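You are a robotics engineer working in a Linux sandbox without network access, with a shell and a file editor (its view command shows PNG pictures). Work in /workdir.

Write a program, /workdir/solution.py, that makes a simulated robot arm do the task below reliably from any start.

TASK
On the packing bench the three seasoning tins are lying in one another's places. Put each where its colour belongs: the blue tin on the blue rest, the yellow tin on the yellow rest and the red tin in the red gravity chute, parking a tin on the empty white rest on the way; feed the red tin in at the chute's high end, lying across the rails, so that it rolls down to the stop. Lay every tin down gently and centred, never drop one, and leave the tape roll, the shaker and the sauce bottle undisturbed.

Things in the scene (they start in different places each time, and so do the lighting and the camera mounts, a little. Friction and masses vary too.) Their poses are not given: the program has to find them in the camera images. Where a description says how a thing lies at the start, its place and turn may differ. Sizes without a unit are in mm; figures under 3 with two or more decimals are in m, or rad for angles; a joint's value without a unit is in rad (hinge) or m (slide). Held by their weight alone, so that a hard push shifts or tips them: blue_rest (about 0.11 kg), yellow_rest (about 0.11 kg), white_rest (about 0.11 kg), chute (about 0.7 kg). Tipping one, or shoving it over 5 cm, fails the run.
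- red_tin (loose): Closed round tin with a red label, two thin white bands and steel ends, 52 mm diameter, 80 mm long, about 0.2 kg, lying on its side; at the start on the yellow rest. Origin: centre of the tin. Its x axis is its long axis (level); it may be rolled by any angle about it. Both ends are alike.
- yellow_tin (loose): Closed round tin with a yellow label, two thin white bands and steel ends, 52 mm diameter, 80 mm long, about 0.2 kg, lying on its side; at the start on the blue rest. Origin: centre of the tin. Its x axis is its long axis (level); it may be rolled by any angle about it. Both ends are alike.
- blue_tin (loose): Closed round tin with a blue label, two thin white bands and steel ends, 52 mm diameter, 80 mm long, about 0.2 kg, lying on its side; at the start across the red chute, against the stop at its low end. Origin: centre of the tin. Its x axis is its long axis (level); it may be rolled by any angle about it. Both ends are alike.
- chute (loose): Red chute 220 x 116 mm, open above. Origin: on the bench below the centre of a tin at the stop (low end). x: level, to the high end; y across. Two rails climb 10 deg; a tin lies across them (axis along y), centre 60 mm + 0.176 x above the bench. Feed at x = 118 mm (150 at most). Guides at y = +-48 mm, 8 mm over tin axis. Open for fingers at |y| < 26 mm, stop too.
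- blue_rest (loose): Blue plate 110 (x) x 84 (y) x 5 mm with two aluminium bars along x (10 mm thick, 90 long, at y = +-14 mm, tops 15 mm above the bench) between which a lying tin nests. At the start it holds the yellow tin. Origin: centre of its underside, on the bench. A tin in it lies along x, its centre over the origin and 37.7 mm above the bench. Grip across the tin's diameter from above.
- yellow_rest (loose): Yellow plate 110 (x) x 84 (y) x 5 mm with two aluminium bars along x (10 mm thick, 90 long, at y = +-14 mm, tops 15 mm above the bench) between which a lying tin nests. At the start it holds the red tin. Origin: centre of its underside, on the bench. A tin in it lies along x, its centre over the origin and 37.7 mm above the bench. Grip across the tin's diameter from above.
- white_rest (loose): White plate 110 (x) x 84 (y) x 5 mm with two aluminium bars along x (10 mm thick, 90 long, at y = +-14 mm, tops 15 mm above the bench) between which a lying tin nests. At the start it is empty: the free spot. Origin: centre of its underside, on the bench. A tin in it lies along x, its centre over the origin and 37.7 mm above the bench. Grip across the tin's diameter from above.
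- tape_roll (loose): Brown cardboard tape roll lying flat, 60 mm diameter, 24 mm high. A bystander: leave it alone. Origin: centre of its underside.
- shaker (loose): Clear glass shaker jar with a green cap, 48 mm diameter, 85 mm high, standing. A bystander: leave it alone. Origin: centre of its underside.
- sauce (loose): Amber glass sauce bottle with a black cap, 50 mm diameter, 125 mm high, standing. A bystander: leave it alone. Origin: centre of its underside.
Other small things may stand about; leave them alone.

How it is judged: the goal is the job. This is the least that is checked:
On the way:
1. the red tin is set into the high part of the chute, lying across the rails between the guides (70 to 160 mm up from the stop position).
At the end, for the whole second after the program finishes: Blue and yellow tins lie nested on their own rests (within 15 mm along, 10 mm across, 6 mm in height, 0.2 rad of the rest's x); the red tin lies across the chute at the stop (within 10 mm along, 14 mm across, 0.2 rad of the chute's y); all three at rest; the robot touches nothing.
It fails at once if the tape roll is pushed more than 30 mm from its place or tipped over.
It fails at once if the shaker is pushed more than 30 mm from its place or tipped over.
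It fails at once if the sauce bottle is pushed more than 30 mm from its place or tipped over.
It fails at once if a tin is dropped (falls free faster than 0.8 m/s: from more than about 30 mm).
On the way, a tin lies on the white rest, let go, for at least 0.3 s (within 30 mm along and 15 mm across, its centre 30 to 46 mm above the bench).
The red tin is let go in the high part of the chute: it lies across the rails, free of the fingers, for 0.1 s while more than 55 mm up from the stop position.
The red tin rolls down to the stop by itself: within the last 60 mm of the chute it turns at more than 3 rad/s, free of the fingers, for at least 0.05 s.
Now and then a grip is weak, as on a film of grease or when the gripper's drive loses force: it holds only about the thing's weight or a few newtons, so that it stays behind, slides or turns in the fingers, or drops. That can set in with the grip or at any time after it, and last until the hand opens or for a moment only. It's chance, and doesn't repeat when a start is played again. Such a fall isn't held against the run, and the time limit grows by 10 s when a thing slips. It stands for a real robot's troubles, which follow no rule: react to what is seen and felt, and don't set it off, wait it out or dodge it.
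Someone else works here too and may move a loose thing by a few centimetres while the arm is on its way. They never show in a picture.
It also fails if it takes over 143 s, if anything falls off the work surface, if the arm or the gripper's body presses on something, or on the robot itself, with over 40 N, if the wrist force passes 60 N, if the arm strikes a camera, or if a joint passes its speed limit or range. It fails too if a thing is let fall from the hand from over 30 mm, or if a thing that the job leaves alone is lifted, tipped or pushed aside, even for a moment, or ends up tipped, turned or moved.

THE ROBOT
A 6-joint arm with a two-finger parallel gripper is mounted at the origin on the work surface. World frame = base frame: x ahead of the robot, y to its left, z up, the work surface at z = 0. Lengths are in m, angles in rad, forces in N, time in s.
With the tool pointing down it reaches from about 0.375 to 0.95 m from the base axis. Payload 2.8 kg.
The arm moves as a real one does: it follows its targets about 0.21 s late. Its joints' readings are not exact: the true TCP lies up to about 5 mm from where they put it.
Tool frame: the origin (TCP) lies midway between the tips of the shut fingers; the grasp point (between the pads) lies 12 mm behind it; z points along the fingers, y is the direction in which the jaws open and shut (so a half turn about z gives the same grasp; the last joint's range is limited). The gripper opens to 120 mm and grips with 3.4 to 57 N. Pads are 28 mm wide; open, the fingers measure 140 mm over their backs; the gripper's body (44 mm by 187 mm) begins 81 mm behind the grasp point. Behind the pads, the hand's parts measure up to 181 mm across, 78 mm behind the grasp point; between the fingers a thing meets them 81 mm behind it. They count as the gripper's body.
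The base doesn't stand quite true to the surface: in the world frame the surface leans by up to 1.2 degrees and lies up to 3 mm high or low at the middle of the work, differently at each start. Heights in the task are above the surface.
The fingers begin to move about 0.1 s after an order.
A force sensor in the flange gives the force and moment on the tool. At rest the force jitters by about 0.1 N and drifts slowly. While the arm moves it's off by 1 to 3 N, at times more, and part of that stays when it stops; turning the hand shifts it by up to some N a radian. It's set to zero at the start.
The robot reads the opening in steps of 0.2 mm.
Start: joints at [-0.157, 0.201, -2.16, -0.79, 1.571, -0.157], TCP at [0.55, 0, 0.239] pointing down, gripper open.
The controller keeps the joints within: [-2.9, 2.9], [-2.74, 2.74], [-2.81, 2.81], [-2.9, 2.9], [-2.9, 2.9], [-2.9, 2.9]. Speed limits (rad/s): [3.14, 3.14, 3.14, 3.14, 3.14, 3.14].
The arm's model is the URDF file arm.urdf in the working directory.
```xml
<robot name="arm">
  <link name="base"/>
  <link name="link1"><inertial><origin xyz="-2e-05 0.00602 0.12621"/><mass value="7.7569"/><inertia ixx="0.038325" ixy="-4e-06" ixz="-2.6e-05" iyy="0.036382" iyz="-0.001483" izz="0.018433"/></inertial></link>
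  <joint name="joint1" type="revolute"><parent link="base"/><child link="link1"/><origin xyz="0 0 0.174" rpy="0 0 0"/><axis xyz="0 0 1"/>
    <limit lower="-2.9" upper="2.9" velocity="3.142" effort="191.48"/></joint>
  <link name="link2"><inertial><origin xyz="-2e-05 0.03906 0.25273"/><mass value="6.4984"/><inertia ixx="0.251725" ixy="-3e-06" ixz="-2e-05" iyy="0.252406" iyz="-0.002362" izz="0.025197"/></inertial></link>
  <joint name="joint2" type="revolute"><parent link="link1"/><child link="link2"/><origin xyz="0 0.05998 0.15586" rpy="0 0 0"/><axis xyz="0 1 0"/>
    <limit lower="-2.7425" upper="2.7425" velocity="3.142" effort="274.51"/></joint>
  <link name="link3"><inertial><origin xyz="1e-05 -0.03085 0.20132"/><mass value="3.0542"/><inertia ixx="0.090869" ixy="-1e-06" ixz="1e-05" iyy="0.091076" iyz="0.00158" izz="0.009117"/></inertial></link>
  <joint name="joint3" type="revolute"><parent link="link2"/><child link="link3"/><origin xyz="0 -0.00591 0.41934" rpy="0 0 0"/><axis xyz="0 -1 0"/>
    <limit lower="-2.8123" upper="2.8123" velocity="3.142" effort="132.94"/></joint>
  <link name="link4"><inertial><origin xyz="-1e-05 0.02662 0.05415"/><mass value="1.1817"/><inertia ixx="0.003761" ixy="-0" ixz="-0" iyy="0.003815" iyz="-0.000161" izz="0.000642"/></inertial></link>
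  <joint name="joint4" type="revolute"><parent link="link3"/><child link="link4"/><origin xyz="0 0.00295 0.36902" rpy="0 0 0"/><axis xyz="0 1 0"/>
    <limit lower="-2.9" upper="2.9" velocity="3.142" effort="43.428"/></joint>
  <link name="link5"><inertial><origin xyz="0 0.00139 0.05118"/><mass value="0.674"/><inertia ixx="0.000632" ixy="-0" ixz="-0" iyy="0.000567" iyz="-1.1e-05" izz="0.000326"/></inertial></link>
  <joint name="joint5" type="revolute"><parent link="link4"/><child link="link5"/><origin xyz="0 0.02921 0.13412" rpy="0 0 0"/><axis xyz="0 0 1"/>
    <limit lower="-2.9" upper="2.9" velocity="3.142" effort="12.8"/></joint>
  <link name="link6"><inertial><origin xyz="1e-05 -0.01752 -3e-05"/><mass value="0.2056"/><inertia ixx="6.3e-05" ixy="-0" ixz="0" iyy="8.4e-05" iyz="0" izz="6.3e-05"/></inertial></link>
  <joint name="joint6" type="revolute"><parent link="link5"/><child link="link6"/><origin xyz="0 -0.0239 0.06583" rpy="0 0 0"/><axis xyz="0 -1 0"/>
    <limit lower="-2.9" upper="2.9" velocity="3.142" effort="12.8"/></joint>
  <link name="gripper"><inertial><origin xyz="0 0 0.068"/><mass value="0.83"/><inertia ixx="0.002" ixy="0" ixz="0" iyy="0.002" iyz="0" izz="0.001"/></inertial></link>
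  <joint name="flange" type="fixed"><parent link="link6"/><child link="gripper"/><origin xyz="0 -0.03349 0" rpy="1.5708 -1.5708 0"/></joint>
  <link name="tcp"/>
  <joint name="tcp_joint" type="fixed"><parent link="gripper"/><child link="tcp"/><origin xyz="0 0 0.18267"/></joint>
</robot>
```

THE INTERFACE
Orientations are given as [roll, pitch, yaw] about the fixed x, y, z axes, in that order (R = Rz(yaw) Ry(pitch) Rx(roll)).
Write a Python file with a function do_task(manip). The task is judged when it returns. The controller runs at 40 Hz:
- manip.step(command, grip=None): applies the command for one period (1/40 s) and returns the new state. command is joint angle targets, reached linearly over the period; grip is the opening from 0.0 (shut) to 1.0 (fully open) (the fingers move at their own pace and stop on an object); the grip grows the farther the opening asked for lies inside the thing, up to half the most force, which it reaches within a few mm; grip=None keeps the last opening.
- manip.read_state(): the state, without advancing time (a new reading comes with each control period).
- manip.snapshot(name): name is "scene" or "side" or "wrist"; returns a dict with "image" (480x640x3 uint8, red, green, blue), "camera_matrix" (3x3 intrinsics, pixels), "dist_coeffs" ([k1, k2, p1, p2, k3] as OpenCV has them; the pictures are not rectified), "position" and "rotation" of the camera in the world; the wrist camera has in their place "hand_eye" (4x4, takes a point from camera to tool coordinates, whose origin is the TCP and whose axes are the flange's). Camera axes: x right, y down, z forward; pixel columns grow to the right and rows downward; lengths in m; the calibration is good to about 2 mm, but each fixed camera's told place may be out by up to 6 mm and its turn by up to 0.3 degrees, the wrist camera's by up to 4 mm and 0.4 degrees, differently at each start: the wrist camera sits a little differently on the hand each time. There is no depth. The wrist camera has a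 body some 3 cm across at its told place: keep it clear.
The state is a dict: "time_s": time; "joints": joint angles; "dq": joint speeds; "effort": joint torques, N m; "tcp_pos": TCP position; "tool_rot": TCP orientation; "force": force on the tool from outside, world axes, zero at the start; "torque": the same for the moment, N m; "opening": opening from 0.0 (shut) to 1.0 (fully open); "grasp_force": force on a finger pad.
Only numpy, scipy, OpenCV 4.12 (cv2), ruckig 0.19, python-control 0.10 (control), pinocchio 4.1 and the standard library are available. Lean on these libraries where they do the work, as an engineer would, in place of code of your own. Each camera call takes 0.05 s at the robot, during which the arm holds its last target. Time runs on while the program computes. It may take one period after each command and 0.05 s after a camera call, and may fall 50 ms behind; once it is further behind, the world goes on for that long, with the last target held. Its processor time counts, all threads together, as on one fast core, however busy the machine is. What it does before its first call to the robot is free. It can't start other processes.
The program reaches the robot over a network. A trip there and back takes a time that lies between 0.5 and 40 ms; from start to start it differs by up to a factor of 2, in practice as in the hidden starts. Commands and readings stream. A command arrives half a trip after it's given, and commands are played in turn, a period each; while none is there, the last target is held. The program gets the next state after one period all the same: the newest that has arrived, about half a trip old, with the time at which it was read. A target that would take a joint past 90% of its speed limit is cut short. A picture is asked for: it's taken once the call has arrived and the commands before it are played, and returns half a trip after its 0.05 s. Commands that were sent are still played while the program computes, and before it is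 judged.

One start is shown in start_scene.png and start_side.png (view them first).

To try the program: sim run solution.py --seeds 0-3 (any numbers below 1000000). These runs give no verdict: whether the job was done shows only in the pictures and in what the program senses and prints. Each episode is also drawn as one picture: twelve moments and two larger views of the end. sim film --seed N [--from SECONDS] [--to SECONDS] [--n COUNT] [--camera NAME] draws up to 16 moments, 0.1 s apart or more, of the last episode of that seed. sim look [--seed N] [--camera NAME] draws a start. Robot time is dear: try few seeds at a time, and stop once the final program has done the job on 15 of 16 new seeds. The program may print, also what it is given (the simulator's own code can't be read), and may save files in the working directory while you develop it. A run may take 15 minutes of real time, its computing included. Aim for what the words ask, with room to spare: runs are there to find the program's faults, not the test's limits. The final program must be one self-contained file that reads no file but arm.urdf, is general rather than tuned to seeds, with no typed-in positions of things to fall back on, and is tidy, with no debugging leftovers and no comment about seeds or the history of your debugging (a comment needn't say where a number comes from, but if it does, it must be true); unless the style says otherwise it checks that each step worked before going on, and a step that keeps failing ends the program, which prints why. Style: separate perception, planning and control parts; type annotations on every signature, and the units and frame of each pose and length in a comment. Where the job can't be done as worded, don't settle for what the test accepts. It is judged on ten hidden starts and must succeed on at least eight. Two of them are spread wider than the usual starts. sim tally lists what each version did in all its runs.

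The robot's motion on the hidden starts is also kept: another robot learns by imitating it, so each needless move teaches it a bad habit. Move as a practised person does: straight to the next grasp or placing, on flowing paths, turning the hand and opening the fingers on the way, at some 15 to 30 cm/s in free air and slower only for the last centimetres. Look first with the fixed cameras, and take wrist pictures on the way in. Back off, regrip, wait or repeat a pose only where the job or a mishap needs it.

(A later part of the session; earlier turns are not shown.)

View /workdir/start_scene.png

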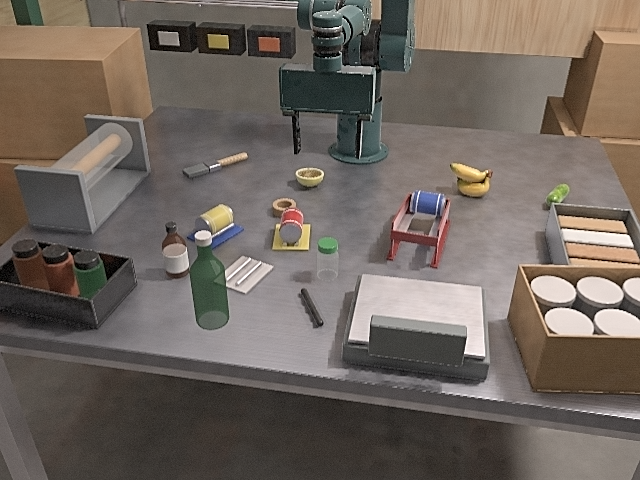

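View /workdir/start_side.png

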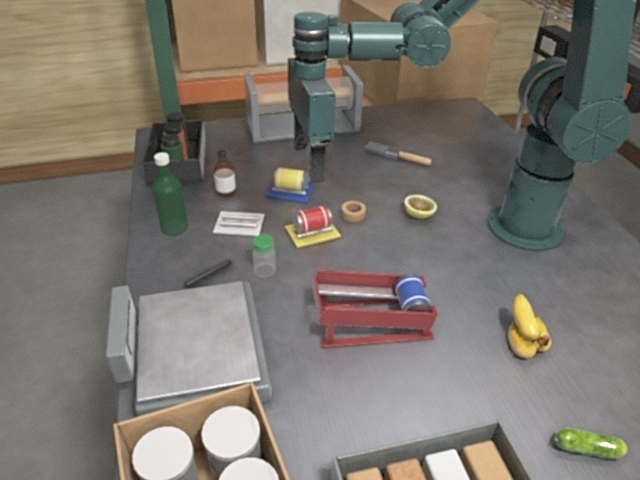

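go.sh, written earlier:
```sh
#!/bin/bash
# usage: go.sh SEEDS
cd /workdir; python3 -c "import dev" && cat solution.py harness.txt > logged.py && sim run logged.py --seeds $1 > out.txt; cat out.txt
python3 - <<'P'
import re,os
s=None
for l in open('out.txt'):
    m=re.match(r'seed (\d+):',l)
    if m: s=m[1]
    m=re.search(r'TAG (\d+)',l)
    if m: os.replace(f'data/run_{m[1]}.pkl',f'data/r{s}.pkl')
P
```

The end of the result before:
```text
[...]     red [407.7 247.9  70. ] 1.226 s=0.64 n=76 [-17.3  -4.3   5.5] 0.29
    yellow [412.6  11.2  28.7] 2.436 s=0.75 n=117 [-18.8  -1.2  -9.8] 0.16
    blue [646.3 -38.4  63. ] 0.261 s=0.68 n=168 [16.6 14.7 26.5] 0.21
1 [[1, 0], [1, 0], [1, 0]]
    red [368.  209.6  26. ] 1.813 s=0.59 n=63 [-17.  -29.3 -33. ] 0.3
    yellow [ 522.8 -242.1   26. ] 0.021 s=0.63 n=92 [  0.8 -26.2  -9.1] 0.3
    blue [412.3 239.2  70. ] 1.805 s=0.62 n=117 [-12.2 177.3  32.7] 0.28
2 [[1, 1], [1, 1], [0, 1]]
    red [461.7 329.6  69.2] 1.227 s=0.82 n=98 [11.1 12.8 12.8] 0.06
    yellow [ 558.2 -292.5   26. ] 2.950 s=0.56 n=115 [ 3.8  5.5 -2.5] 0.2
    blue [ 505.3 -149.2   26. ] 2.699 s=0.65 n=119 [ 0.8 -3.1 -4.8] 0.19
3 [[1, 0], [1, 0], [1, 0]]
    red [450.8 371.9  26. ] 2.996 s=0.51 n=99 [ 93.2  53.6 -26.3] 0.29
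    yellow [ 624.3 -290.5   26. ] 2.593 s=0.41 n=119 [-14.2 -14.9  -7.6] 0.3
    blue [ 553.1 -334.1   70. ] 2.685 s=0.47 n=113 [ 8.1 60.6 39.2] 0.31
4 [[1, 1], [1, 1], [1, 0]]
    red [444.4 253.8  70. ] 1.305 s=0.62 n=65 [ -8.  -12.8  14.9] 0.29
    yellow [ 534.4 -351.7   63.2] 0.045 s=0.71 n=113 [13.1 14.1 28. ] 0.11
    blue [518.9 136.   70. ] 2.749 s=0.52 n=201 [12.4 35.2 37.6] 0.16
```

```bash
cd /workdir; ./go.sh 5-10 | grep -v -E "drawn|printed|TAG"; cat > odd.py <<'E'
import pickle,sys,re,numpy as np
for s in sys.argv[1:]:
    L=pickle.load(open(f'data/r{s}.pkl','rb'));print('--',s);g=None;dz=[];li=[];pl=False
    for e in L['ev']:
        m=re.search(r'track (\w+) .* s=(\S+) n=(\d+) d=\[(.*)\] tcpz=(\d+)',e)
        if m and m[1]!='pair':
            d=np.array(m[4].split(),float)
            if (float(m[2])>.55 and np.hypot(*d[:2])>18) or (.3<float(m[2])<.62 and int(m[3])>30): print(e)
        m=re.search(r'grip (\w+) \((\S+) (\S+) (\S+) y\S+ p(\S+)\) s=(\S+)',e)
        if m and (m[1]=='False' or abs(float(m[2]))>4 or abs(float(m[4])+12)>4.5 or abs(float(m[5]))>.02 or float(m[6])<.68): print(e)
        m=re.search(r'goal \(\S+ \S+ (\S+).* roll (\S+)',e)
        if m:
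            g=float(m[1])
            if abs(float(m[2]))>.01: print(e)
        m=re.search(r'stay z=(\S+)',e)
        if m: dz.append(round(float(m[1])-g,1));pl=True
        m=re.search(r'lies_in \w+ \((\S+) (\S+)',e)
        if m and pl: li.append((float(m[1]),float(m[2])));pl=False
        if 'PRINT' in e and 'all three' not in e: print(e)
    S=[x[2] for x in L['steps']];w=[round(x['time_s'],2) for a,x in zip(S,S[1:]) if a['grasp_force']>20 and x['grasp_force']<20]
    print('touch-goal',dz,'seat err',li,'grip ends',w)
E
python3 odd.py 5 6 7 8 9 10
```

```text
seed 5: ran (26.34 s, 0.57 s of it while the program computed)
  peaks (forces smoothed over 0.04 s; joint_speed as a share of its limit): {'wrist_N': 10.15, 'joint_speed': 0.56}
    24.89 all three tins are in their places
seed 6: ran (28.75 s, 0.49 s of it while the program computed)
  peaks (forces smoothed over 0.04 s; joint_speed as a share of its limit): {'wrist_N': 16.41, 'joint_speed': 0.36}
    27.27 all three tins are in their places
seed 7: ran (30.03 s, 0.57 s of it while the program computed)
  peaks (forces smoothed over 0.04 s; joint_speed as a share of its limit): {'wrist_N': 10.42, 'joint_speed': 0.43}
    22.34 red tin to chute: the tin slipped out of the fingers
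    28.53 all three tins are in their places
seed 8: ran (35.13 s, 2.43 s of it while the program computed)
  peaks (forces smoothed over 0.04 s; joint_speed as a share of its limit): {'wrist_N': 8.35, 'joint_speed': 0.54}
    27.23 the blue tin is not seen in its place
    33.72 all three tins are in their places
seed 9: ran (28.42 s, 0.92 s of it while the program computed)
  peaks (forces smoothed over 0.04 s; joint_speed as a share of its limit): {'wrist_N': 9.97, 'joint_speed': 0.62}
    26.97 all three tins are in their places
seed 10: ran (25.77 s, 0.96 s of it while the program computed)
  peaks (forces smoothed over 0.04 s; joint_speed as a share of its limit): {'wrist_N': 11.44, 'joint_speed': 0.39}
    24.32 all three tins are in their places
6 run
-- 5
 11.79 #12    track chute (443.0 239.6 -8.4 y-0.144 p0.000) s=0.57 n=75 d=[-1.7 -1.4 -4. ] tcpz=155
 21.61 #19    track chute (443.1 240.7 -2.1 y-0.141 p-0.001) s=0.57 n=84 d=[ 0.3  0.8 -0.8] tcpz=154
touch-goal [2.3, 3.2, 3.0, -0.4] seat err [(-2.2, -0.9), (-0.9, 0.4), (-1.2, 0.2), (0.2, -0.5)] grip ends [5.07, 10.28, 17.01, 23.39]
-- 6
  7.78 #8 goal (669.4 -197.0 26.6 y-0.199 p-0.000) roll -0.17
 18.83 #15 goal (669.3 -197.7 22.9 y-0.206 p-0.002) roll -0.19
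touch-goal [4.0, 2.9, 2.8, 0.8] seat err [(-0.2, -0.2), (-0.4, -0.7), (1.0, 0.2), (-0.6, -1.0)] grip ends [6.25, 8.95, 11.9, 20.02, 25.77]
-- 7
 22.34 #18 PRINT red tin to chute: the tin slipped out of the fingers
touch-goal [1.8, 0.8, 2.0, 0.6] seat err [(-0.8, -0.4), (-0.9, 0.6), (-0.9, -0.5), (-0.3, -0.3)] grip ends [2.58, 11.49, 18.58, 22.19, 27.03]
-- 8
 27.23 #30 PRINT the blue tin is not seen in its place
touch-goal [3.6, 4.3, 3.4, 0.5] seat err [(-0.8, 0.1), (-0.1, -0.4), (0.8, 0.1), (1.8, 0.2)] grip ends [6.4, 11.47, 18.56, 24.02]
-- 9
 17.76 #16    grip True (0.9 0.9 -17.1 y-0.002 p0.000) s=0.88 n=129 0.015s
touch-goal [3.5, 5.5, 3.9, 0.2] seat err [(-0.9, -0.4), (-1.3, 1.0), (2.8, -0.1), (0.3, -1.5)] grip ends [5.29, 11.03, 17.91, 25.46]
-- 10
 12.66 #12    track chute (478.7 153.5 -4.1 y-0.212 p0.000) s=0.53 n=73 d=[-1.5 -3.6  0.2] tcpz=160
 17.20 #16    grip True (0.3 -3.3 -16.7 y-0.004 p-0.000) s=0.85 n=116 0.016s
 20.82 #19    track chute (477.3 153.9 -1.6 y-0.210 p-0.002) s=0.60 n=120 d=[-2.2  2.4  1.5] tcpz=155
touch-goal [5.3, 5.0, 5.5, 0.3] seat err [(-0.9, -0.3), (0.2, -0.7), (0.8, -0.9), (1.1, -1.4)] grip ends [5.78, 10.91, 17.35, 22.81]
```

```bash
cd /workdir; python3 ev.py 7 | awk '$1>20.5 && $1<25.5'; python3 ev.py 8 | awk '$1>24'; python3 - <<'E'
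import pickle,numpy as np
np.set_printoptions(precision=1,suppress=True)
for sd,a,b in((7,21.7,22.6),(7,2.4,2.9),(6,8.8,9.2),(7,6.0,6.8)):
  L=pickle.load(open(f'data/r{sd}.pkl','rb'));print(sd)
  for q,g,s in L['steps']:
    t=s['time_s']
    if a<t<b: print(round(t,3),s['tcp_pos']*1e3,s['force'],round(g*120,1),round(s['opening']*120,1),round(s['grasp_force'],1))
E
python3 ev.py 7 | awk '$1<7'; ls pics/film*_8.png
```

```text
 20.97 #18    track red_tin (518.4 38.5 35.0 y-0.006 p0.007) s=0.95 n=229 d=[ 0.5 -2.2  1.2] tcpz=130
 20.97 #18    track white (519.3 39.0 -0.9 y-0.004 p-0.001) s=0.99 n=187 d=[1.2 0.6 2.1] tcpz=130
 20.97 #18 goal (518.1 36.6 22.7 y-0.006 p0.000) roll 0.00
 21.97 #18 PICKED gap 51.5 F 28.7
 22.34 #18 PRINT red tin to chute: the tin slipped out of the fingers
 22.73 #19    track red_tin (517.8 37.3 35.0 y-0.002 p0.006) s=0.94 n=241 d=[-0.3 -1.1  0.4] tcpz=123
 22.73 #19    track white (519.7 38.0 -0.9 y-0.003 p-0.001) s=0.99 n=185 d=[2.1 0.6 2. ] tcpz=123
 23.00 #20    track red_tin (517.7 37.2 35.1 y-0.002 p0.006) s=0.92 n=240 d=[ 0.2 -0.1  0.3] tcpz=124
 23.00 #20    track white (519.5 37.9 -1.0 y-0.003 p-0.001) s=0.99 n=185 d=[2.  0.7 1.9] tcpz=124
 23.00 #20 goal (517.5 35.3 22.7 y-0.002 p0.000) roll 0.00
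 24.00 #20 PICKED gap 51.5 F 28.7
 25.24 #21    grip True (1.6 -1.7 -14.7 y-0.001 p0.000) s=0.95 n=129 0.014s
 25.24 #21    track chute (457.4 207.3 2.1 y-0.165 p0.002) s=0.80 n=129 d=[-1.3  1.2 -0.5] tcpz=159
 24.04 #21 PLACED ('red', 'chute')
 25.52 #24    track red_tin (462.0 210.0 56.6 y1.745 p-0.010) s=0.96 n=172 d=[-3.   1.7 -2. ] tcpz=170
 25.52 #24    track chute (462.7 207.3 -2.3 y0.168 p-0.003) s=0.92 n=183 d=[ 1.1 -3.1  1.8] tcpz=170
 25.52 #24    lies_in True (3.1 0.7 -1.8 y0.002 p0.002)
 25.52 #24    track yellow_tin (366.7 -314.0 36.9 y-0.703 p-0.002) s=0.00 n=0 d=[0. 0. 0.] tcpz=170
 25.52 #24    track pair (369.1 -308.2 -0.8 y0.071 p-0.002) s=0.39 n=73 d=[ 2.4  5.8 -0. ] tcpz=170
 25.52 #24 is_in ('yellow', 'yellow') False s=0.14
 25.52 #24    track pair (377.9 -317.9 -0.8 y-0.356 p-0.002) s=0.68 n=219 d=[11.2 -4.  -0. ] tcpz=170
 25.52 #24    lies_in True (1.3 0.7 0.0 y-0.046 p0.000)
 25.52 #24 is_in ('yellow', 'yellow') True s=0.58
 25.52 #24    track blue_tin (550.1 -182.8 35.0 y-0.564 p-0.002) s=0.00 n=0 d=[0. 0. 0.] tcpz=170
 25.52 #24    track pair (550.0 -182.8 -2.7 y-0.564 p-0.002) s=0.00 n=0 d=[0. 0. 0.] tcpz=170
 25.52 #24 is_in ('blue', 'blue') False s=0.00
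 25.52 #24    track pair (555.7 -187.0 -2.7 y-0.127 p-0.002) s=0.32 n=230 d=[ 5.7 -4.3  0. ] tcpz=170
 25.52 #24 is_in ('blue', 'blue') False s=0.41
 26.42 #27    track blue_tin (550.1 -182.8 35.0 y-0.564 p-0.002) s=0.00 n=0 d=[0. 0. 0.] tcpz=170
 26.42 #27    track pair (550.0 -182.8 -2.7 y-0.564 p-0.002) s=0.00 n=0 d=[0. 0. 0.] tcpz=170
 26.42 #27 is_in ('blue', 'blue') False s=0.00
 26.42 #27    track pair (559.8 -188.6 -2.7 y-0.129 p-0.002) s=0.34 n=230 d=[ 9.8 -5.9 -0. ] tcpz=170
 26.42 #27 is_in ('blue', 'blue') False s=0.34
 27.23 #30    track blue_tin (550.1 -182.8 35.0 y-0.564 p-0.002) s=0.00 n=0 d=[0. 0. 0.] tcpz=170
 27.23 #30    track pair (550.0 -182.8 -2.7 y-0.564 p-0.002) s=0.00 n=0 d=[0. 0. 0.] tcpz=170
 27.23 #30 is_in ('blue', 'blue') False s=0.00
 27.23 #30    track pair (555.4 -186.3 -2.7 y-0.091 p-0.002) s=0.32 n=228 d=[ 5.4 -3.5  0. ] tcpz=170
 27.23 #30 is_in ('blue', 'blue') False s=0.44
 27.23 #30 PRINT the blue tin is not seen in its place
 27.32 #31    track blue_tin (550.1 -182.8 35.0 y-0.564 p-0.002) s=0.00 n=0 d=[0. 0. 0.] tcpz=170
 27.49 #33    track white (542.7 -23.9 -2.9 y2.660 p0.001) s=0.78 n=178 d=[-3.4 -7.4 -0. ] tcpz=170
 27.49 #33    track white (555.2 -18.6 -2.9 y2.739 p0.001) s=0.88 n=275 d=[ 9.1 -2.1  0. ] tcpz=170
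 27.49 #33    track yellow (296.9 -359.7 -0.8 y-0.512 p-0.002) s=0.12 n=91 d=[-69.8 -45.7   0. ] tcpz=170
 27.49 #33    track yellow (376.8 -317.8 -0.8 y-0.323 p-0.002) s=0.70 n=145 d=[10.1 -3.8  0. ] tcpz=170
 27.49 #33    track blue (550.0 -182.8 -2.7 y-0.764 p-0.002) s=0.00 n=0 d=[0. 0. 0.] tcpz=170
 27.49 #33    track blue (557.3 -188.3 -2.7 y-0.140 p-0.002) s=0.12 n=220 d=[ 7.2 -5.6  0. ] tcpz=170
 27.49 #33    track chute (458.7 199.0 -2.3 y0.181 p-0.003) s=0.70 n=340 d=[-4.  -8.3  0. ] tcpz=170
 27.49 #33    track chute (471.0 207.7 -2.3 y0.175 p-0.003) s=0.79 n=236 d=[8.4 0.4 0. ] tcpz=170
 27.49 #33 find_tin False  0.37s
 28.83 #35    track white (545.6 -23.4 -4.2 y2.762 p0.000) s=0.64 n=235 d=[-0.  -2.3  0. ] tcpz=216
 28.83 #35    track white (553.2 -19.0 -4.2 y2.739 p0.000) s=0.89 n=275 d=[7.6 2.1 0. ] tcpz=216
 28.83 #35    track yellow (366.7 -314.0 -0.8 y-0.903 p-0.002) s=0.00 n=0 d=[0. 0. 0.] tcpz=216
 28.83 #35    track yellow (376.8 -317.7 -0.8 y-0.326 p-0.002) s=0.69 n=145 d=[10.1 -3.8  0. ] tcpz=216
 28.83 #35    track blue (553.4 -186.0 -2.7 y-0.748 p-0.002) s=0.00 n=0 d=[ 3.4 -3.2 -0. ] tcpz=216
 28.83 #35    track blue (557.1 -188.4 -2.7 y-0.146 p-0.002) s=0.12 n=220 d=[ 7.1 -5.6  0. ] tcpz=216
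 28.83 #35    track chute (458.8 199.0 -2.6 y0.180 p0.000) s=0.68 n=341 d=[-4.  -6.3  0. ] tcpz=216
 28.83 #35    track chute (471.3 207.8 -2.6 y0.176 p0.000) s=0.78 n=236 d=[8.5 2.5 0. ] tcpz=216
 28.83 #35 find_tin True (539.5 -179.5 26.0 y0.239 p0.000) 0.32s
 29.63 #37    track white (543.6 -26.9 -4.8 y2.666 p0.000) s=0.67 n=229 d=[-4.6 -6.5  0. ] tcpz=217
 29.63 #37    track white (552.3 -19.2 -4.8 y2.740 p0.000) s=0.90 n=275 d=[4.1 1.2 0. ] tcpz=217
 29.63 #37    track yellow (366.7 -314.0 -0.8 y-0.903 p-0.002) s=0.00 n=0 d=[0. 0. 0.] tcpz=217
 29.63 #37    track yellow (376.9 -317.6 -0.8 y-0.325 p-0.002) s=0.69 n=145 d=[10.2 -3.6  0. ] tcpz=217
 29.63 #37    track blue (554.3 -186.8 -2.7 y-0.753 p-0.002) s=0.30 n=15 d=[ 4.3 -4.  -0. ] tcpz=217
 29.63 #37    track blue (557.8 -188.9 -2.7 y-0.133 p-0.002) s=0.15 n=153 d=[ 7.7 -6.2  0. ] tcpz=217
 29.63 #37    track chute (458.8 198.7 -2.9 y0.180 p0.000) s=0.69 n=342 d=[-4.2 -6.7  0. ] tcpz=217
 29.63 #37    track chute (470.9 207.9 -2.9 y0.175 p0.000) s=0.79 n=234 d=[8.  2.5 0. ] tcpz=217
 29.63 #37 find_tin True (539.4 -179.8 26.0 y0.230 p0.000) 0.32s
 31.55 #38    track blue_tin (549.5 -187.1 32.1 y-0.156 p-0.003) s=0.74 n=217 d=[10.  -7.3  6.1] tcpz=159
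 32.37 #39    track blue_tin (549.8 -183.3 32.4 y-0.167 p-0.009) s=0.86 n=195 d=[0.3 3.8 0.2] tcpz=128
 32.37 #39    track blue (550.4 -183.8 -3.6 y-0.163 p-0.001) s=0.98 n=122 d=[ 0.2 -0.5  1.2] tcpz=128
 32.37 #39 goal (549.9 -185.1 20.9 y-0.167 p0.000) roll 0.00
 32.37 #39    lies_in True (-0.3 0.5 -1.2 y-0.005 p0.001)
 33.72 #42    track blue_tin (549.7 -183.3 32.9 y-0.162 p-0.014) s=0.88 n=190 d=[-0.5 -0.   0. ] tcpz=127
 33.72 #42    track blue (550.5 -183.6 -3.3 y-0.161 p-0.001) s=0.98 n=122 d=[ 0.2 -0.2  0.6] tcpz=127
 33.72 #42    lies_in True (-0.2 0.2 -0.6 y-0.002 p0.001)
 33.72 #42 PRINT all three tins are in their places
7
21.717 [518.3  36.   26.1] [-0.  -0.4  0.1] 64.0 78.0 0.0
21.742 [518.5  35.9  25.7] [ 0.1 -0.3  0.2] 60.5 77.7 0.0
21.767 [518.6  35.9  25.5] [ 0.5 -0.2  0.2] 57.0 76.0 0.0
21.792 [518.7  35.9  25.2] [ 0.3 -0.3  0.3] 53.5 73.5 0.0
21.817 [518.7  35.9  24.9] [ 0.3 -0.4  0.1] 50.0 70.6 0.0
21.842 [518.7  35.9  24.7] [ 0.2 -0.2  0.6] 46.5 67.6 0.0
21.867 [518.7  35.9  24.5] [ 0.3 -0.   0.6] 43.0 64.4 0.0
21.892 [518.7  35.9  24.3] [ 0.1 -0.2  0.8] 42.0 60.9 0.0
21.917 [518.6  35.9  24.1] [0.2 0.1 0.3] 42.0 57.5 0.0
21.942 [518.6  36.   23.9] [0.2 0.2 0.1] 42.0 54.1 0.0
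21.967 [518.6  36.3  23.8] [-0.8  0.5  1.9] 42.0 51.5 28.7
21.992 [518.6  36.2  23.8] [-1.1  0.5  2.5] 42.0 51.4 28.5
22.017 [518.6  36.2  23.8] [-1.6  0.8  3.5] 42.0 51.4 28.5
22.042 [518.7  36.1  23.8] [-1.6  0.3  4.6] 42.0 51.4 28.5
22.067 [518.8  36.1  23.8] [-1.3  0.1  4.1] 42.0 51.4 28.5
22.092 [518.8  36.1  23.8] [-0.9  0.5  3.3] 42.0 51.4 28.5
22.117 [518.8  36.1  23.8] [-0.9  0.2  3.7] 42.0 51.4 28.5
22.142 [518.7  36.1  23.8] [-1.   0.4  3.2] 42.0 51.4 28.5
22.167 [518.6  36.1  23.9] [ 0.8  0.4 -1.2] 42.0 51.4 21.3
22.192 [518.   36.   24.3] [ 0.1  0.5 -2.4] 42.0 51.7 9.0
22.217 [517.5  36.   26. ] [-1.6  1.2 -2.4] 42.0 51.8 5.5
22.242 [518.1  36.   29.2] [-1.1  0.1 -2.1] 42.0 51.8 4.6
22.267 [519.4  36.1  33.7] [-0.  -0.5 -2.5] 42.0 51.8 4.3
22.292 [520.5  36.   39. ] [ 1.  -1.4 -0.6] 42.0 51.2 4.0
22.317 [521.3  35.9  44.9] [0.7 0.5 1.4] 42.0 48.5 2.1
22.342 [521.8  35.5  50.9] [ 0.1 -1.  -0.6] 42.0 45.9 0.0
22.367 [522.1  35.6  57.2] [ 0.2 -0.3  0.4] 67.0 44.3 0.0
22.392 [522.3  35.5  63.7] [ 0.2 -1.2 -0.1] 78.0 43.3 0.0
22.417 [522.6  35.6  70.4] [ 1.1 -0.5  0.2] 78.0 42.8 0.0
22.442 [522.9  35.6  77.2] [ 1.5 -0.8  0.3] 78.0 42.5 0.0
22.467 [523.3  35.9  84.1] [ 0.1 -0.5 -0.7] 78.0 42.7 0.0
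22.492 [523.7  36.   90.9] [ 0.2 -0.5 -0.2] 78.0 45.6 0.0
22.517 [523.9  36.2  97.4] [ 0.5 -0.6  2. ] 78.0 50.2 0.0
22.542 [523.9  36.4 103.4] [ 0.4 -0.5  1.7] 78.0 55.8 0.0
22.567 [523.7  36.7 108.7] [0.7 0.2 1.6] 78.0 62.1 0.0
22.592 [523.5  36.9 113.3] [-0.  -0.9  2. ] 78.0 68.3 0.0
7
2.425 [ 530.2 -106.8   22.3] [-1.3 -0.4  2.8] 42.0 51.4 28.5
2.45 [ 530.3 -106.8   22.3] [-1.2 -0.3  3.2] 42.0 51.4 28.5
2.475 [ 530.3 -106.8   22.3] [-1.5 -0.3  3.6] 42.0 51.4 28.5
2.5 [ 530.3 -106.8   22.3] [-0.7 -0.2  2.9] 42.0 51.4 28.5
2.525 [ 530.3 -106.8   22.3] [-1.5 -0.3  3.2] 42.0 51.4 28.5
2.55 [ 530.3 -106.8   22.3] [-0.1 -0.4  1.6] 42.0 51.4 22.6
2.575 [ 530.2 -106.7   22.4] [ 0.3 -0.7 -1.3] 42.0 51.5 19.6
2.6 [ 529.5 -106.5   22.8] [ 0.1 -0.6 -3.1] 42.0 51.5 18.6
2.625 [ 528.9 -106.3   24.3] [-1.2 -0.9 -3.8] 42.0 51.5 18.3
2.65 [ 529.4 -106.3   27.3] [-0.9 -0.1 -4.1] 42.0 51.5 18.2
2.675 [ 530.6 -106.7   31.9] [-0.2 -0.5 -2.4] 42.0 51.5 18.2
2.7 [ 531.7 -107.2   37.3] [ 2.  -0.3 -1.1] 42.0 51.5 18.1
2.725 [ 532.4 -107.6   43.1] [ 2.5 -2.5 -2.1] 42.0 51.5 18.1
2.75 [ 532.9 -107.8   49.2] [ 2.3 -1.3 -2. ] 42.0 51.5 18.1
2.775 [ 533.3 -107.7   55.5] [ 1.6 -0.7 -2. ] 42.0 51.5 18.1
2.8 [ 533.5 -107.7   62. ] [ 0.1 -0.6 -2.4] 42.0 51.5 18.1
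2.825 [ 533.7 -107.9   68.8] [ 0.5 -0.8 -2.5] 42.0 51.5 18.1
2.85 [ 533.8 -108.    75.6] [ 1.1 -0.7 -2.5] 42.0 51.5 18.1
2.875 [ 533.8 -108.    82.6] [-0.1 -1.5 -2.4] 42.0 51.5 18.1
6
8.825 [ 670.  -197.    27.4] [-0.3  0.4  1.8] 42.0 51.4 28.5
8.85 [ 670.  -197.    27.4] [-0.2  0.3  1.9] 42.0 51.4 28.5
8.875 [ 670.  -197.    27.4] [-0.3  0.4  1.7] 42.0 51.4 28.5
8.9 [ 670.  -197.    27.4] [-0.1 -0.2  1.6] 42.0 51.4 28.5
8.925 [ 670.  -197.    27.4] [-0.2  0.   1.7] 42.0 51.4 28.5
8.95 [ 670.  -197.    27.4] [ 1.2 -0.1 -0.4] 42.0 51.5 18.4
8.975 [ 669.5 -196.9   27.6] [ 1.5 -0.2 -2. ] 42.0 51.5 14.0
9.0 [ 668.7 -196.7   28.5] [ 0.3  0.2 -3.2] 42.0 51.7 12.7
9.025 [ 668.3 -196.6   30.8] [ 0.3  0.1 -4.7] 42.0 51.4 28.6
9.05 [ 668.8 -196.6   35. ] [ 0.2 -1.1 -4.2] 42.0 51.4 28.5
9.075 [ 669.6 -196.9   40.6] [ 1.  -0.7 -3.4] 42.0 51.4 28.5
9.1 [ 670.8 -197.3   47.2] [ 0.5 -0.2 -2.6] 42.0 51.4 28.5
9.125 [ 671.8 -197.7   54. ] [ 1.   0.2 -1. ] 42.0 51.4 28.5
9.15 [ 672.5 -198.1   60.9] [ 0.2 -0.3 -0.6] 42.0 51.4 28.5
9.175 [ 672.9 -198.3   67.7] [ 1.1 -1.7 -1.2] 42.0 51.4 28.5
7
6.025 [496.4 -74.9 161.9] [0.  0.6 0.4] 78.0 78.0 0.0
6.05 [494.8 -81.6 161.9] [-0.3  1.2 -1.2] 78.0 78.0 0.0
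6.075 [493.2 -88.4 161.9] [-0.2 -0.1 -0.4] 78.0 78.0 0.0
6.1 [491.6 -95.3 161.9] [-0.7 -0.5  1. ] 78.0 78.0 0.0
6.125 [ 490.  -102.1  161.9] [-0.7  0.6 -1.2] 78.0 78.0 0.0
6.15 [ 488.5 -108.9  162. ] [ 0.   1.1 -0.1] 78.0 78.0 0.0
6.175 [ 486.9 -115.7  162. ] [-0.4  1.5 -0.1] 78.0 78.0 0.0
6.2 [ 485.3 -122.6  162.1] [0.5 1.4 0.8] 78.0 78.0 0.0
6.225 [ 483.6 -129.3  162.1] [-1.1  1.   0.8] 78.0 78.0 0.0
6.25 [ 481.7 -136.   162. ] [-0.7  2.2  1.2] 78.0 78.0 0.0
6.275 [ 479.7 -142.6  162. ] [-0.7  1.5  2. ] 78.0 78.0 0.0
6.3 [ 477.6 -149.1  161.8] [-1.6 -0.   0.9] 78.0 78.0 0.0
6.325 [ 475.3 -155.6  161.7] [-0.3  0.3  0.7] 78.0 78.0 0.0
6.35 [ 473.  -162.   161.5] [-0.4  0.2  0.8] 78.0 78.0 0.0
6.375 [ 471.  -168.4  161.5] [-0.7  1.1 -0.8] 78.0 78.0 0.0
6.4 [ 469.4 -175.2  162. ] [ 0.4  0.7 -0.7] 78.0 78.0 0.0
6.425 [ 468.1 -182.2  162.7] [-0.3  1.5  0.9] 78.0 78.0 0.0
6.45 [ 467.  -189.2  163.2] [0.7 1.4 1.1] 78.0 78.0 0.0
6.475 [ 465.6 -196.1  163.5] [-0.4  1.6  1.7] 78.0 78.0 0.0
6.5 [ 464.1 -203.   163.6] [-0.7  1.   1.2] 78.0 78.0 0.0
6.525 [ 462.4 -209.7  163.5] [-0.5  1.2 -0. ] 78.0 78.0 0.0
6.55 [ 460.8 -216.5  163.5] [-0.7  1.2  0.1] 78.0 78.0 0.0
6.575 [ 459.3 -223.3  163.5] [-0.5  0.4  0.4] 78.0 78.0 0.0
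6.6 [ 457.7 -230.1  163.5] [ 0.1 -0.4  0.8] 78.0 78.0 0.0
6.625 [ 456.2 -236.9  163.5] [ 1.  -0.9  1.4] 78.0 78.0 0.0
6.65 [ 454.6 -243.7  163.5] [0.7 0.9 1.5] 78.0 78.0 0.0
6.675 [ 453.1 -250.5  163.5] [-0.3  0.1  0.3] 78.0 78.0 0.0
6.7 [ 451.5 -257.3  163.5] [-1.2  0.1  0.1] 78.0 78.0 0.0
6.725 [ 449.9 -264.1  163.5] [-1.6 -0.2 -0.4] 78.0 78.0 0.0
  0.17 #1 survey {'chute': '(461.4 212.8 3.6 y-0.175 p-0.000)', 'yellow': '(533.6 -100.6 2.3 y2.857 p0.000)', 'blue': '(418.6 -384.6 0.6 y0.396 p0.000)', 'white': '(521.4 44.7 2.7 y0.000 p0.000)'} bottle None 0.23s
  0.75 #2    track red_tin (528.7 -108.6 30.4 y2.877 p0.005) s=0.99 n=207 d=[-4.9 -8.1 -9.6] tcpz=230
  0.75 #2    track yellow (530.0 -107.4 -3.7 y2.878 p0.000) s=0.97 n=151 d=[1.2 1.2 3.4] tcpz=230
  1.38 #3    track red_tin (530.6 -106.1 34.1 y2.877 p-0.010) s=0.94 n=239 d=[1.8 2.5 3.5] tcpz=127
  1.38 #3    track yellow (531.0 -105.4 -3.3 y2.876 p0.001) s=0.99 n=121 d=[0.8 0.6 0.9] tcpz=127
  1.38 #3 goal (530.2 -106.0 21.4 y-0.265 p0.000) roll 0.00
  1.38 #3    lies_in True (0.7 0.7 -0.9 y0.001 p-0.001)
  2.38 #3 PICKED gap 51.5 F 28.7
  3.19 #4    grip True (0.4 -1.9 -10.0 y-0.006 p0.000) s=0.96 n=151 0.013s
  3.19 #4    track white (519.6 39.2 0.7 y-0.005 p0.000) s=0.97 n=284 d=[-1.8 -5.5 -2. ] tcpz=151
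  3.66 #5    grip True (0.4 -1.8 -9.9 y-0.005 p-0.000) s=0.99 n=151 0.012s
  3.66 #5    track white (519.5 38.8 -0.8 y-0.004 p0.000) s=0.97 n=135 d=[-0.1 -0.4 -1.5] tcpz=138
  3.66 #5 goal (519.0 37.0 27.0 y-0.004 p0.000) roll 0.00
  4.71 #5 stay z=28.8 Fz=2.6
  4.80 #6    grip True (-0.6 -1.7 -10.0 y-0.004 p-0.000) s=0.98 n=157 0.011s
  4.80 #6    track white (520.2 39.1 -0.3 y-0.003 p0.000) s=0.99 n=115 d=[0.7 0.3 0.4] tcpz=28
  4.80 #6    lies_in True (-0.8 -0.4 0.3 y0.002 p0.003)
  4.95 #6 PLACED ('red', 'white')
  6.79 #7    track yellow_tin (410.7 -394.3 28.6 y0.388 p0.023) s=0.00 n=71 d=[-7.9 -9.7 -9.7] tcpz=163
pics/film_22_8.png
```

```bash
cd /workdir; cat > t11.py <<'E'
from dev import *
import re
A=[]
for sd in range(1,11):
    L=pickle.load(open(f'data/r{sd}.pkl','rb'));S=[x[2] for x in L['steps']];t=np.array([x['time_s'] for x in S]);p=np.array([x['tcp_pos'] for x in S]);prev={}
    for e in L['ev']:
        m=re.search(r'#(\d+) +track (\w+) \((\S+) (\S+) (\S+) .* s=(\S+) n=(\d+) ',e)
        if m and float(m[6])>.8 and int(m[7])>90 and L['shots'][int(m[1])]['name']=='wrist' and m[2]!='pair':
            i=int(m[1]);tt=L['shots'][i]['t']+.025;v=np.array([np.interp(tt+.02,t,p[:,k])-np.interp(tt-.02,t,p[:,k]) for k in range(3)])/.04;x=np.array(m.group(3,4,5),float)
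            if m[2] in prev and prev[m[2]][0]==i-1: A.append(np.r_[x-prev[m[2]][1],v-prev[m[2]][2],sd])
            prev[m[2]]=(i,x,v)
A=np.array(A);print('ms xy',(A[:,:2]*A[:,3:5]).sum()/(A[:,3:5]**2).sum(),'z',(A[:,2]*A[:,5]).sum()/(A[:,5]**2).sum())
print([round((a[:,:2]*a[:,3:5]).sum()/(a[:,3:5]**2).sum(),1) for a in (A[A[:,6]==s] for s in range(1,11))])
O=[]
for sd in range(11):
    sh=pickle.load(open(f'data/r{sd}.pkl','rb'))['shots'];x=[s['shot']['image'] for s in sh if s['name']=='scene']
    if len(x)>1: O.append(np.clip(128+x[-1].astype(int)-x[0],0,255).astype('u1')[130:380,60:560,::-1])
cv2.imwrite('pics/a.png',mosaic(O,3))
E
python3 t11.py
```

View /workdir/pics/a.png

```text
ms xy 9.65829331765767 z -0.6177175439818681
[np.float64(5.8), np.float64(17.3), np.float64(9.2), np.float64(4.1), np.float64(6.0), np.float64(8.9), np.float64(9.5), np.float64(10.4), np.float64(16.2), np.float64(6.4)]
```

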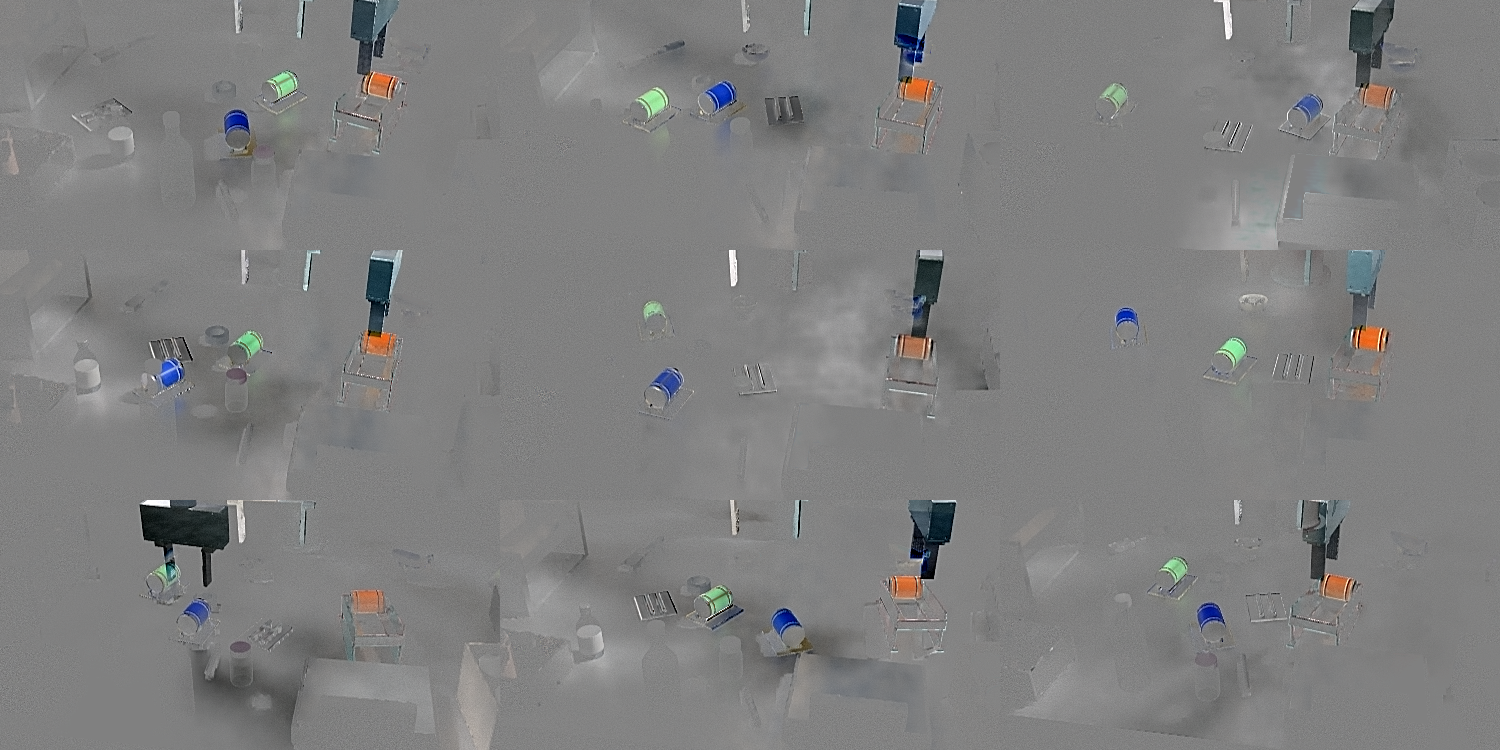

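```bash
cd /workdir; python3 - <<'E'
from ed import edit
edit('5_control.py','EXPOSURE_AGE = 0.05      #','EXPOSURE_AGE = 0.059     #')
s=open('src/2_survey.py').read();a=s.index('def stray_leads')
s=s[:a]+'''def stray_leads(views: Sequence[View], before: Sequence[View],
                colour: int) -> list[tuple[Array, Array]]:
    """Places and heights at which this colour shows, first those where it is new since `before`."""
    leads = []
    for height in (TIN_RADIUS, 0.045, 0.07):
        score = colour_map(views, colour, height, 0.04)
        if before:
            score -= 0.85 * np.minimum(score, colour_map(before, colour, height, 0.04))
        leads += [(score[cell], cell_point(cell, height)) for cell in peaks(score, 3)]
    return [(point, HALF_TURN) for _, point in sorted(leads, key=lambda lead: -lead[0])]


'''
open('src/2_survey.py','w').write(s)
edit('2_survey.py','''    return view.sample(view.project(np.dstack([CELL_X, CELL_Y, np.full_like(CELL_X, height)])))''',
'''    pixels = view.project(np.dstack([CELL_X, CELL_Y, np.full_like(CELL_X, height)]))
    features = view.sample(pixels)
    features[~view.contains(pixels), :2] = 0
    return features''')
s=open('src/3_world.py').read();a=s.index('    def find_holder');b=s.index('    def is_home')
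s=s[:a]+'''    def find_holders(self, views: Sequence[View]) -> None:
        """Looks with the fixed cameras for holders that have been moved a long way."""
        for name, body in HOLDERS.items():
            pose = self.holders[name]
            fit = fuse(views, [track(view, body, pose, self.around(body), ON_PLANE, 0.09, 0.6)
                               for view in views])
            if fit.support > GOOD_SUPPORT and np.linalg.norm((fit.pose - pose)[:3, 3]) > 0.03:
                self.holders[name] = fit.pose

    def seat_leads(self) -> list[tuple[Array, Array]]:
        return [(seat[:3, 3], np.array([heading(seat)])) for seat in map(self.seat, self.holders)]

    def spot_tin(self, view: View, tin: str) -> bool:
        """Finds a lost tin anywhere in a wrist picture."""
        body = TINS[tin]
        others, best = self.around(body), Fit(np.eye(4))
        for centre, yaws in self.seat_leads() + stray_leads([view], (), COLOURS[tin]):
            if best.support < 0.8 and view.contains(view.project(centre)):
                rough = sweep(view, body, centre, yaws, others, 0.03)
                fit = refine(view, body, rough.pose, others, TIN_FREEDOM, 0.005)
                if trusted(fit) and fit.count > 2 * TRUSTED_POINTS and fit.support > best.support:
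                    best = fit
        if trusted(best):
            self.tins[tin] = levelled(view, body, best, np.eye(4), others, TIN_FREEDOM).pose
        return trusted(best)

    def guess_tin(self, views: Sequence[View], tin: str, searched: Sequence[Array]) -> Array | None:
        """Likeliest place (m, world) of a lost tin by the fixed cameras, but for those `searched`."""
        body = TINS[tin]
        leads = [lead for lead in stray_leads(views, self.first_views, COLOURS[tin]) + self.seat_leads()
                 if all(np.linalg.norm(lead[0][:2] - place[:2]) > 0.05 for place in searched)]
        fit = best_of(views, body, leads, self.around(body))
        return fit.pose[:3, 3] if fit.support > 0.2 else None

'''+s[b:]
open('src/3_world.py','w').write(s)
edit('3_world.py','return min(both.support, fit.support) > 0.45 and','return min(both.support, fit.support) > 0.28 and')
s=open('src/6_job.py').read();a=s.index('    def relocate');b=s.index('def do_task')
s=s[:a]+'''    def relocate(self, tin: str) -> None:
        """Finds a tin that is out of the hand, once it has stopped rolling."""
        arm, world = self.arm, self.world
        searched, last = [], None    # m, world
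        for _ in range(20):
            if world.spot_tin(arm.look("wrist"), tin):
                here = world.tins[tin][:3, 3]
                if world.holder_of(tin, 1.0) or (last is not None and np.linalg.norm(here - last) < 0.003):
                    return
                last = here
                arm.wait(0.2)
                continue
            world.tins.pop(tin, None)
            guess = world.guess_tin(arm.fixed_views(), tin, searched[:-1])
            if guess is None:
                break
            searched.append(guess)
            self.hover_over(guess)
        raise Failure(f"the {tin} tin is not to be found at rest")

    def hover_over(self, point: Array) -> None:
        """Brings the wrist camera to where it sees this point (m, world) and its surroundings."""
        arm = self.arm
        radius = np.hypot(*point[:2])
        above = make_pose(point * np.clip(radius, MIN_RADIUS, MAX_RADIUS) / radius)
        yaw = choose_yaw(above @ make_pose(yaw=arm.yaw), arm.yaw)
        arm.go_to_height(self.cruise_z())
        arm.run_until(lambda: arm.z > min(self.clear_z, self.cruise_z() - 0.01))
        arm.steer(above @ make_pose(yaw=yaw) @ FLIP, yaw)
        arm.run_until(lambda: arm.level.time_left <= 0)


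'''+s[b:]
open('src/6_job.py','w').write(s)
edit('6_job.py','''                for holder in HOLDERS:
                    self.world.find_holder(views, holder)
''','''                self.world.find_holders(views)
''','< 0.95:','< MAX_RADIUS:','for _ in range(3):\n            arm.wait(SETTLE','for _ in range(2):\n            arm.wait(SETTLE')
edit('5_control.py','SPEED = 0.28 ','MAX_RADIUS = 0.93        # m\nSPEED = 0.28 ')
s=open('harness.txt').read()
s=s.replace("_wrap(World,'find_tin',lambda s,a,r,t:(_st(s),_ev('find_tin %s","_wrap(World,'guess_tin',lambda s,a,r,t:(_st(s),_ev('guess %s %.2fs'%(r,t))))\n_wrap(World,'spot_tin',lambda s,a,r,t:(_st(s),_ev('spot_tin %s")
s=s.replace("def do_task(manip):","#INJECT\ndef do_task(manip):")
open('harness.txt','w').write(s)
E
cat > drop.txt <<'E'
# loses the tin once in each of the listed carries, some time after the grasp
_D={'n':0,'t':None,'done':set()}
_rng=np.random.default_rng()
def _picked(s,a,r,t):
    _D['n']+=1
    if _D['n'] in (1,4,7): _D['t']=_m.t+_rng.uniform(.45,1.3)
_wrap(Job,'pick',_picked)
_os=_M.step
def _step(s,q,g=None):
    if _D['t'] and s.t>_D['t']:
        r=dict(_os(s,q,.5))
        if r['opening']>.45: r['opening']=.38; _D['t']=None; _ev('FORCED DROP at %s'%np.round(r['tcp_pos'],3))
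        return r
    return _os(s,q,g)
_M.step=_step
E
sed -i 's#cat solution.py harness.txt > logged.py#cat solution.py harness.txt $2 > logged.py#' go.sh; ./go.sh 1-2 drop.txt;  python3 ev.py 1 2 | grep -E "FORCED|spot|guess|PRINT|PICK|PLACED"
```

```text
seed 1: ran (39.56 s, 7.39 s of it while the program computed)
  peaks (forces smoothed over 0.04 s; joint_speed as a share of its limit): {'wrist_N': 9.01, 'joint_speed': 0.62}
  printed:
    3.82 red tin to white: the tin slipped out of the fingers
    22.81 blue tin to blue: the tin slipped out of the fingers
    37.98 stopped: the blue tin is not to be found at rest
    TAG 19601
seed 2: ran (40.94 s, 2.35 s of it while the program computed)
  peaks (forces smoothed over 0.04 s; joint_speed as a share of its limit): {'wrist_N': 46.25, 'joint_speed': 0.49}
  printed:
    3.99 red tin to white: the tin slipped out of the fingers
    8.93 red tin to white: the hand met something on the way down
    25.27 blue tin to blue: the tin slipped out of the fingers
    27.43 blue tin to blue: the hand met something on the way down
    39.48 all three tins are in their places
    TAG 20319
seed 1 drawn, picture: /workdir/pics/film_24_1.png
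seed 2 drawn, picture: /workdir/pics/film_24_2.png
2 run
  2.65 #3 PICKED gap 51.5 F 28.7
  3.82 #4 FORCED DROP at [ 0.649 -0.146  0.151]
  3.82 #4 PRINT red tin to white: the tin slipped out of the fingers
  4.36 #5 spot_tin True (660.4 -23.4 21.2 y0.197 p0.000) 0.10s
  4.75 #6 spot_tin True (637.1 95.2 23.1 y0.169 p0.000) 0.09s
  5.12 #7 spot_tin False  0.37s
  5.64 #9 guess [0.61615648 0.23103569 0.02328728] 0.13s
  7.45 #10 spot_tin True (608.3 231.3 20.3 y0.405 p0.000) 0.07s
  7.80 #11 spot_tin True (608.3 231.6 20.5 y0.403 p0.000) 0.06s
  9.35 #12 PICKED gap 51.5 F 28.7
 12.70 #15 PLACED ('red', 'white')
 15.48 #17 PICKED gap 51.5 F 28.7
 18.48 #20 PLACED ('yellow', 'yellow')
 21.98 #22 PICKED gap 51.5 F 28.7
 22.81 #22 FORCED DROP at [0.4   0.208 0.158]
 22.81 #22 PRINT blue tin to blue: the tin slipped out of the fingers
 23.48 #23 spot_tin True (337.9 102.8 26.0 y0.920 p0.000) 0.10s
 23.87 #24 spot_tin True (282.2 143.9 26.0 y0.922 p0.000) 0.16s
 24.31 #25 spot_tin True (235.8 179.0 28.2 y0.912 p0.000) 0.40s
 24.97 #26 spot_tin False  0.31s
 25.42 #28 guess [0.22829522 0.21957618 0.045     ] 0.57s
 27.02 #29 spot_tin False  0.04s
 27.21 #31 guess [0.22421281 0.22059589 0.045     ] 0.63s
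 28.04 #32 spot_tin False  0.03s
 28.22 #34 guess [0.54937802 0.06222572 0.07      ] 0.50s
 30.35 #35 spot_tin False  0.22s
 30.74 #37 guess [0.54845415 0.0634811  0.07      ] 0.40s
 31.34 #38 spot_tin False  0.22s
 31.73 #40 guess [0.50580718 0.06120459 0.045     ] 0.42s
 32.70 #41 spot_tin False  0.22s
 33.07 #43 guess [0.50591278 0.06119932 0.045     ] 0.28s
 33.45 #44 spot_tin False  0.18s
 33.78 #46 guess [0.4761484  0.04869434 0.026     ] 0.19s
 34.52 #47 spot_tin False  0.29s
 34.96 #49 guess [0.47577307 0.04837387 0.026     ] 0.20s
 35.33 #50 spot_tin False  0.30s
 35.79 #52 guess [0.4278593  0.08345659 0.03864237] 0.21s
 36.62 #53 spot_tin False  0.38s
 37.16 #55 guess [0.42775189 0.08343439 0.03864237] 0.21s
 37.48 #56 spot_tin False  0.37s
 37.98 #58 guess None 0.17s
 37.98 #58 PRINT stopped: the blue tin is not to be found at rest
  3.04 #3 PICKED gap 51.4 F 28.5
  3.99 #3 FORCED DROP at [ 0.546 -0.221  0.157]
  3.99 #3 PRINT red tin to white: the tin slipped out of the fingers
  4.54 #4 spot_tin True (615.4 -292.1 33.8 y1.194 p-0.180) 0.13s
  4.96 #5 spot_tin False  0.40s
  5.52 #7 guess [ 0.69246006 -0.29699502  0.026     ] 0.72s
  7.40 #8 spot_tin True (672.7 -325.6 13.3 y0.845 p0.000) 0.10s
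  7.79 #9 spot_tin True (672.9 -325.5 13.4 y0.847 p0.000) 0.10s
  8.93 #10 PRINT red tin to white: the hand met something on the way down
  9.06 #11 spot_tin True (674.8 -327.0 14.2 y0.838 p0.000) 0.09s
  9.45 #12 spot_tin True (675.3 -327.5 14.0 y0.840 p0.000) 0.10s
 10.87 #13 PICKED gap 51.4 F 28.5
 14.37 #16 PLACED ('red', 'white')
 17.00 #18 PICKED gap 51.4 F 28.5
 19.76 #21 PLACED ('yellow', 'yellow')
 23.82 #23 PICKED gap 51.4 F 28.5
 25.27 #23 FORCED DROP at [0.477 0.098 0.154]
 25.27 #23 PRINT blue tin to blue: the tin slipped out of the fingers
 25.85 #24 spot_tin True (479.3 71.2 19.1 y0.206 p0.000) 0.11s
 26.25 #25 spot_tin True (479.3 71.4 18.9 y0.208 p0.000) 0.11s
 27.43 #27 PRINT blue tin to blue: the hand met something on the way down
 27.98 #28 spot_tin True (479.4 70.0 20.4 y0.210 p0.000) 0.09s
 28.37 #29 spot_tin True (479.4 70.1 20.8 y0.210 p0.000) 0.08s
 29.62 #30 PICKED gap 51.4 F 28.5
 32.42 #33 PLACED ('blue', 'blue')
 34.77 #35 PICKED gap 51.4 F 28.5
 37.96 #38 PLACED ('red', 'chute')
 39.48 #41 PRINT all three tins are in their places
```

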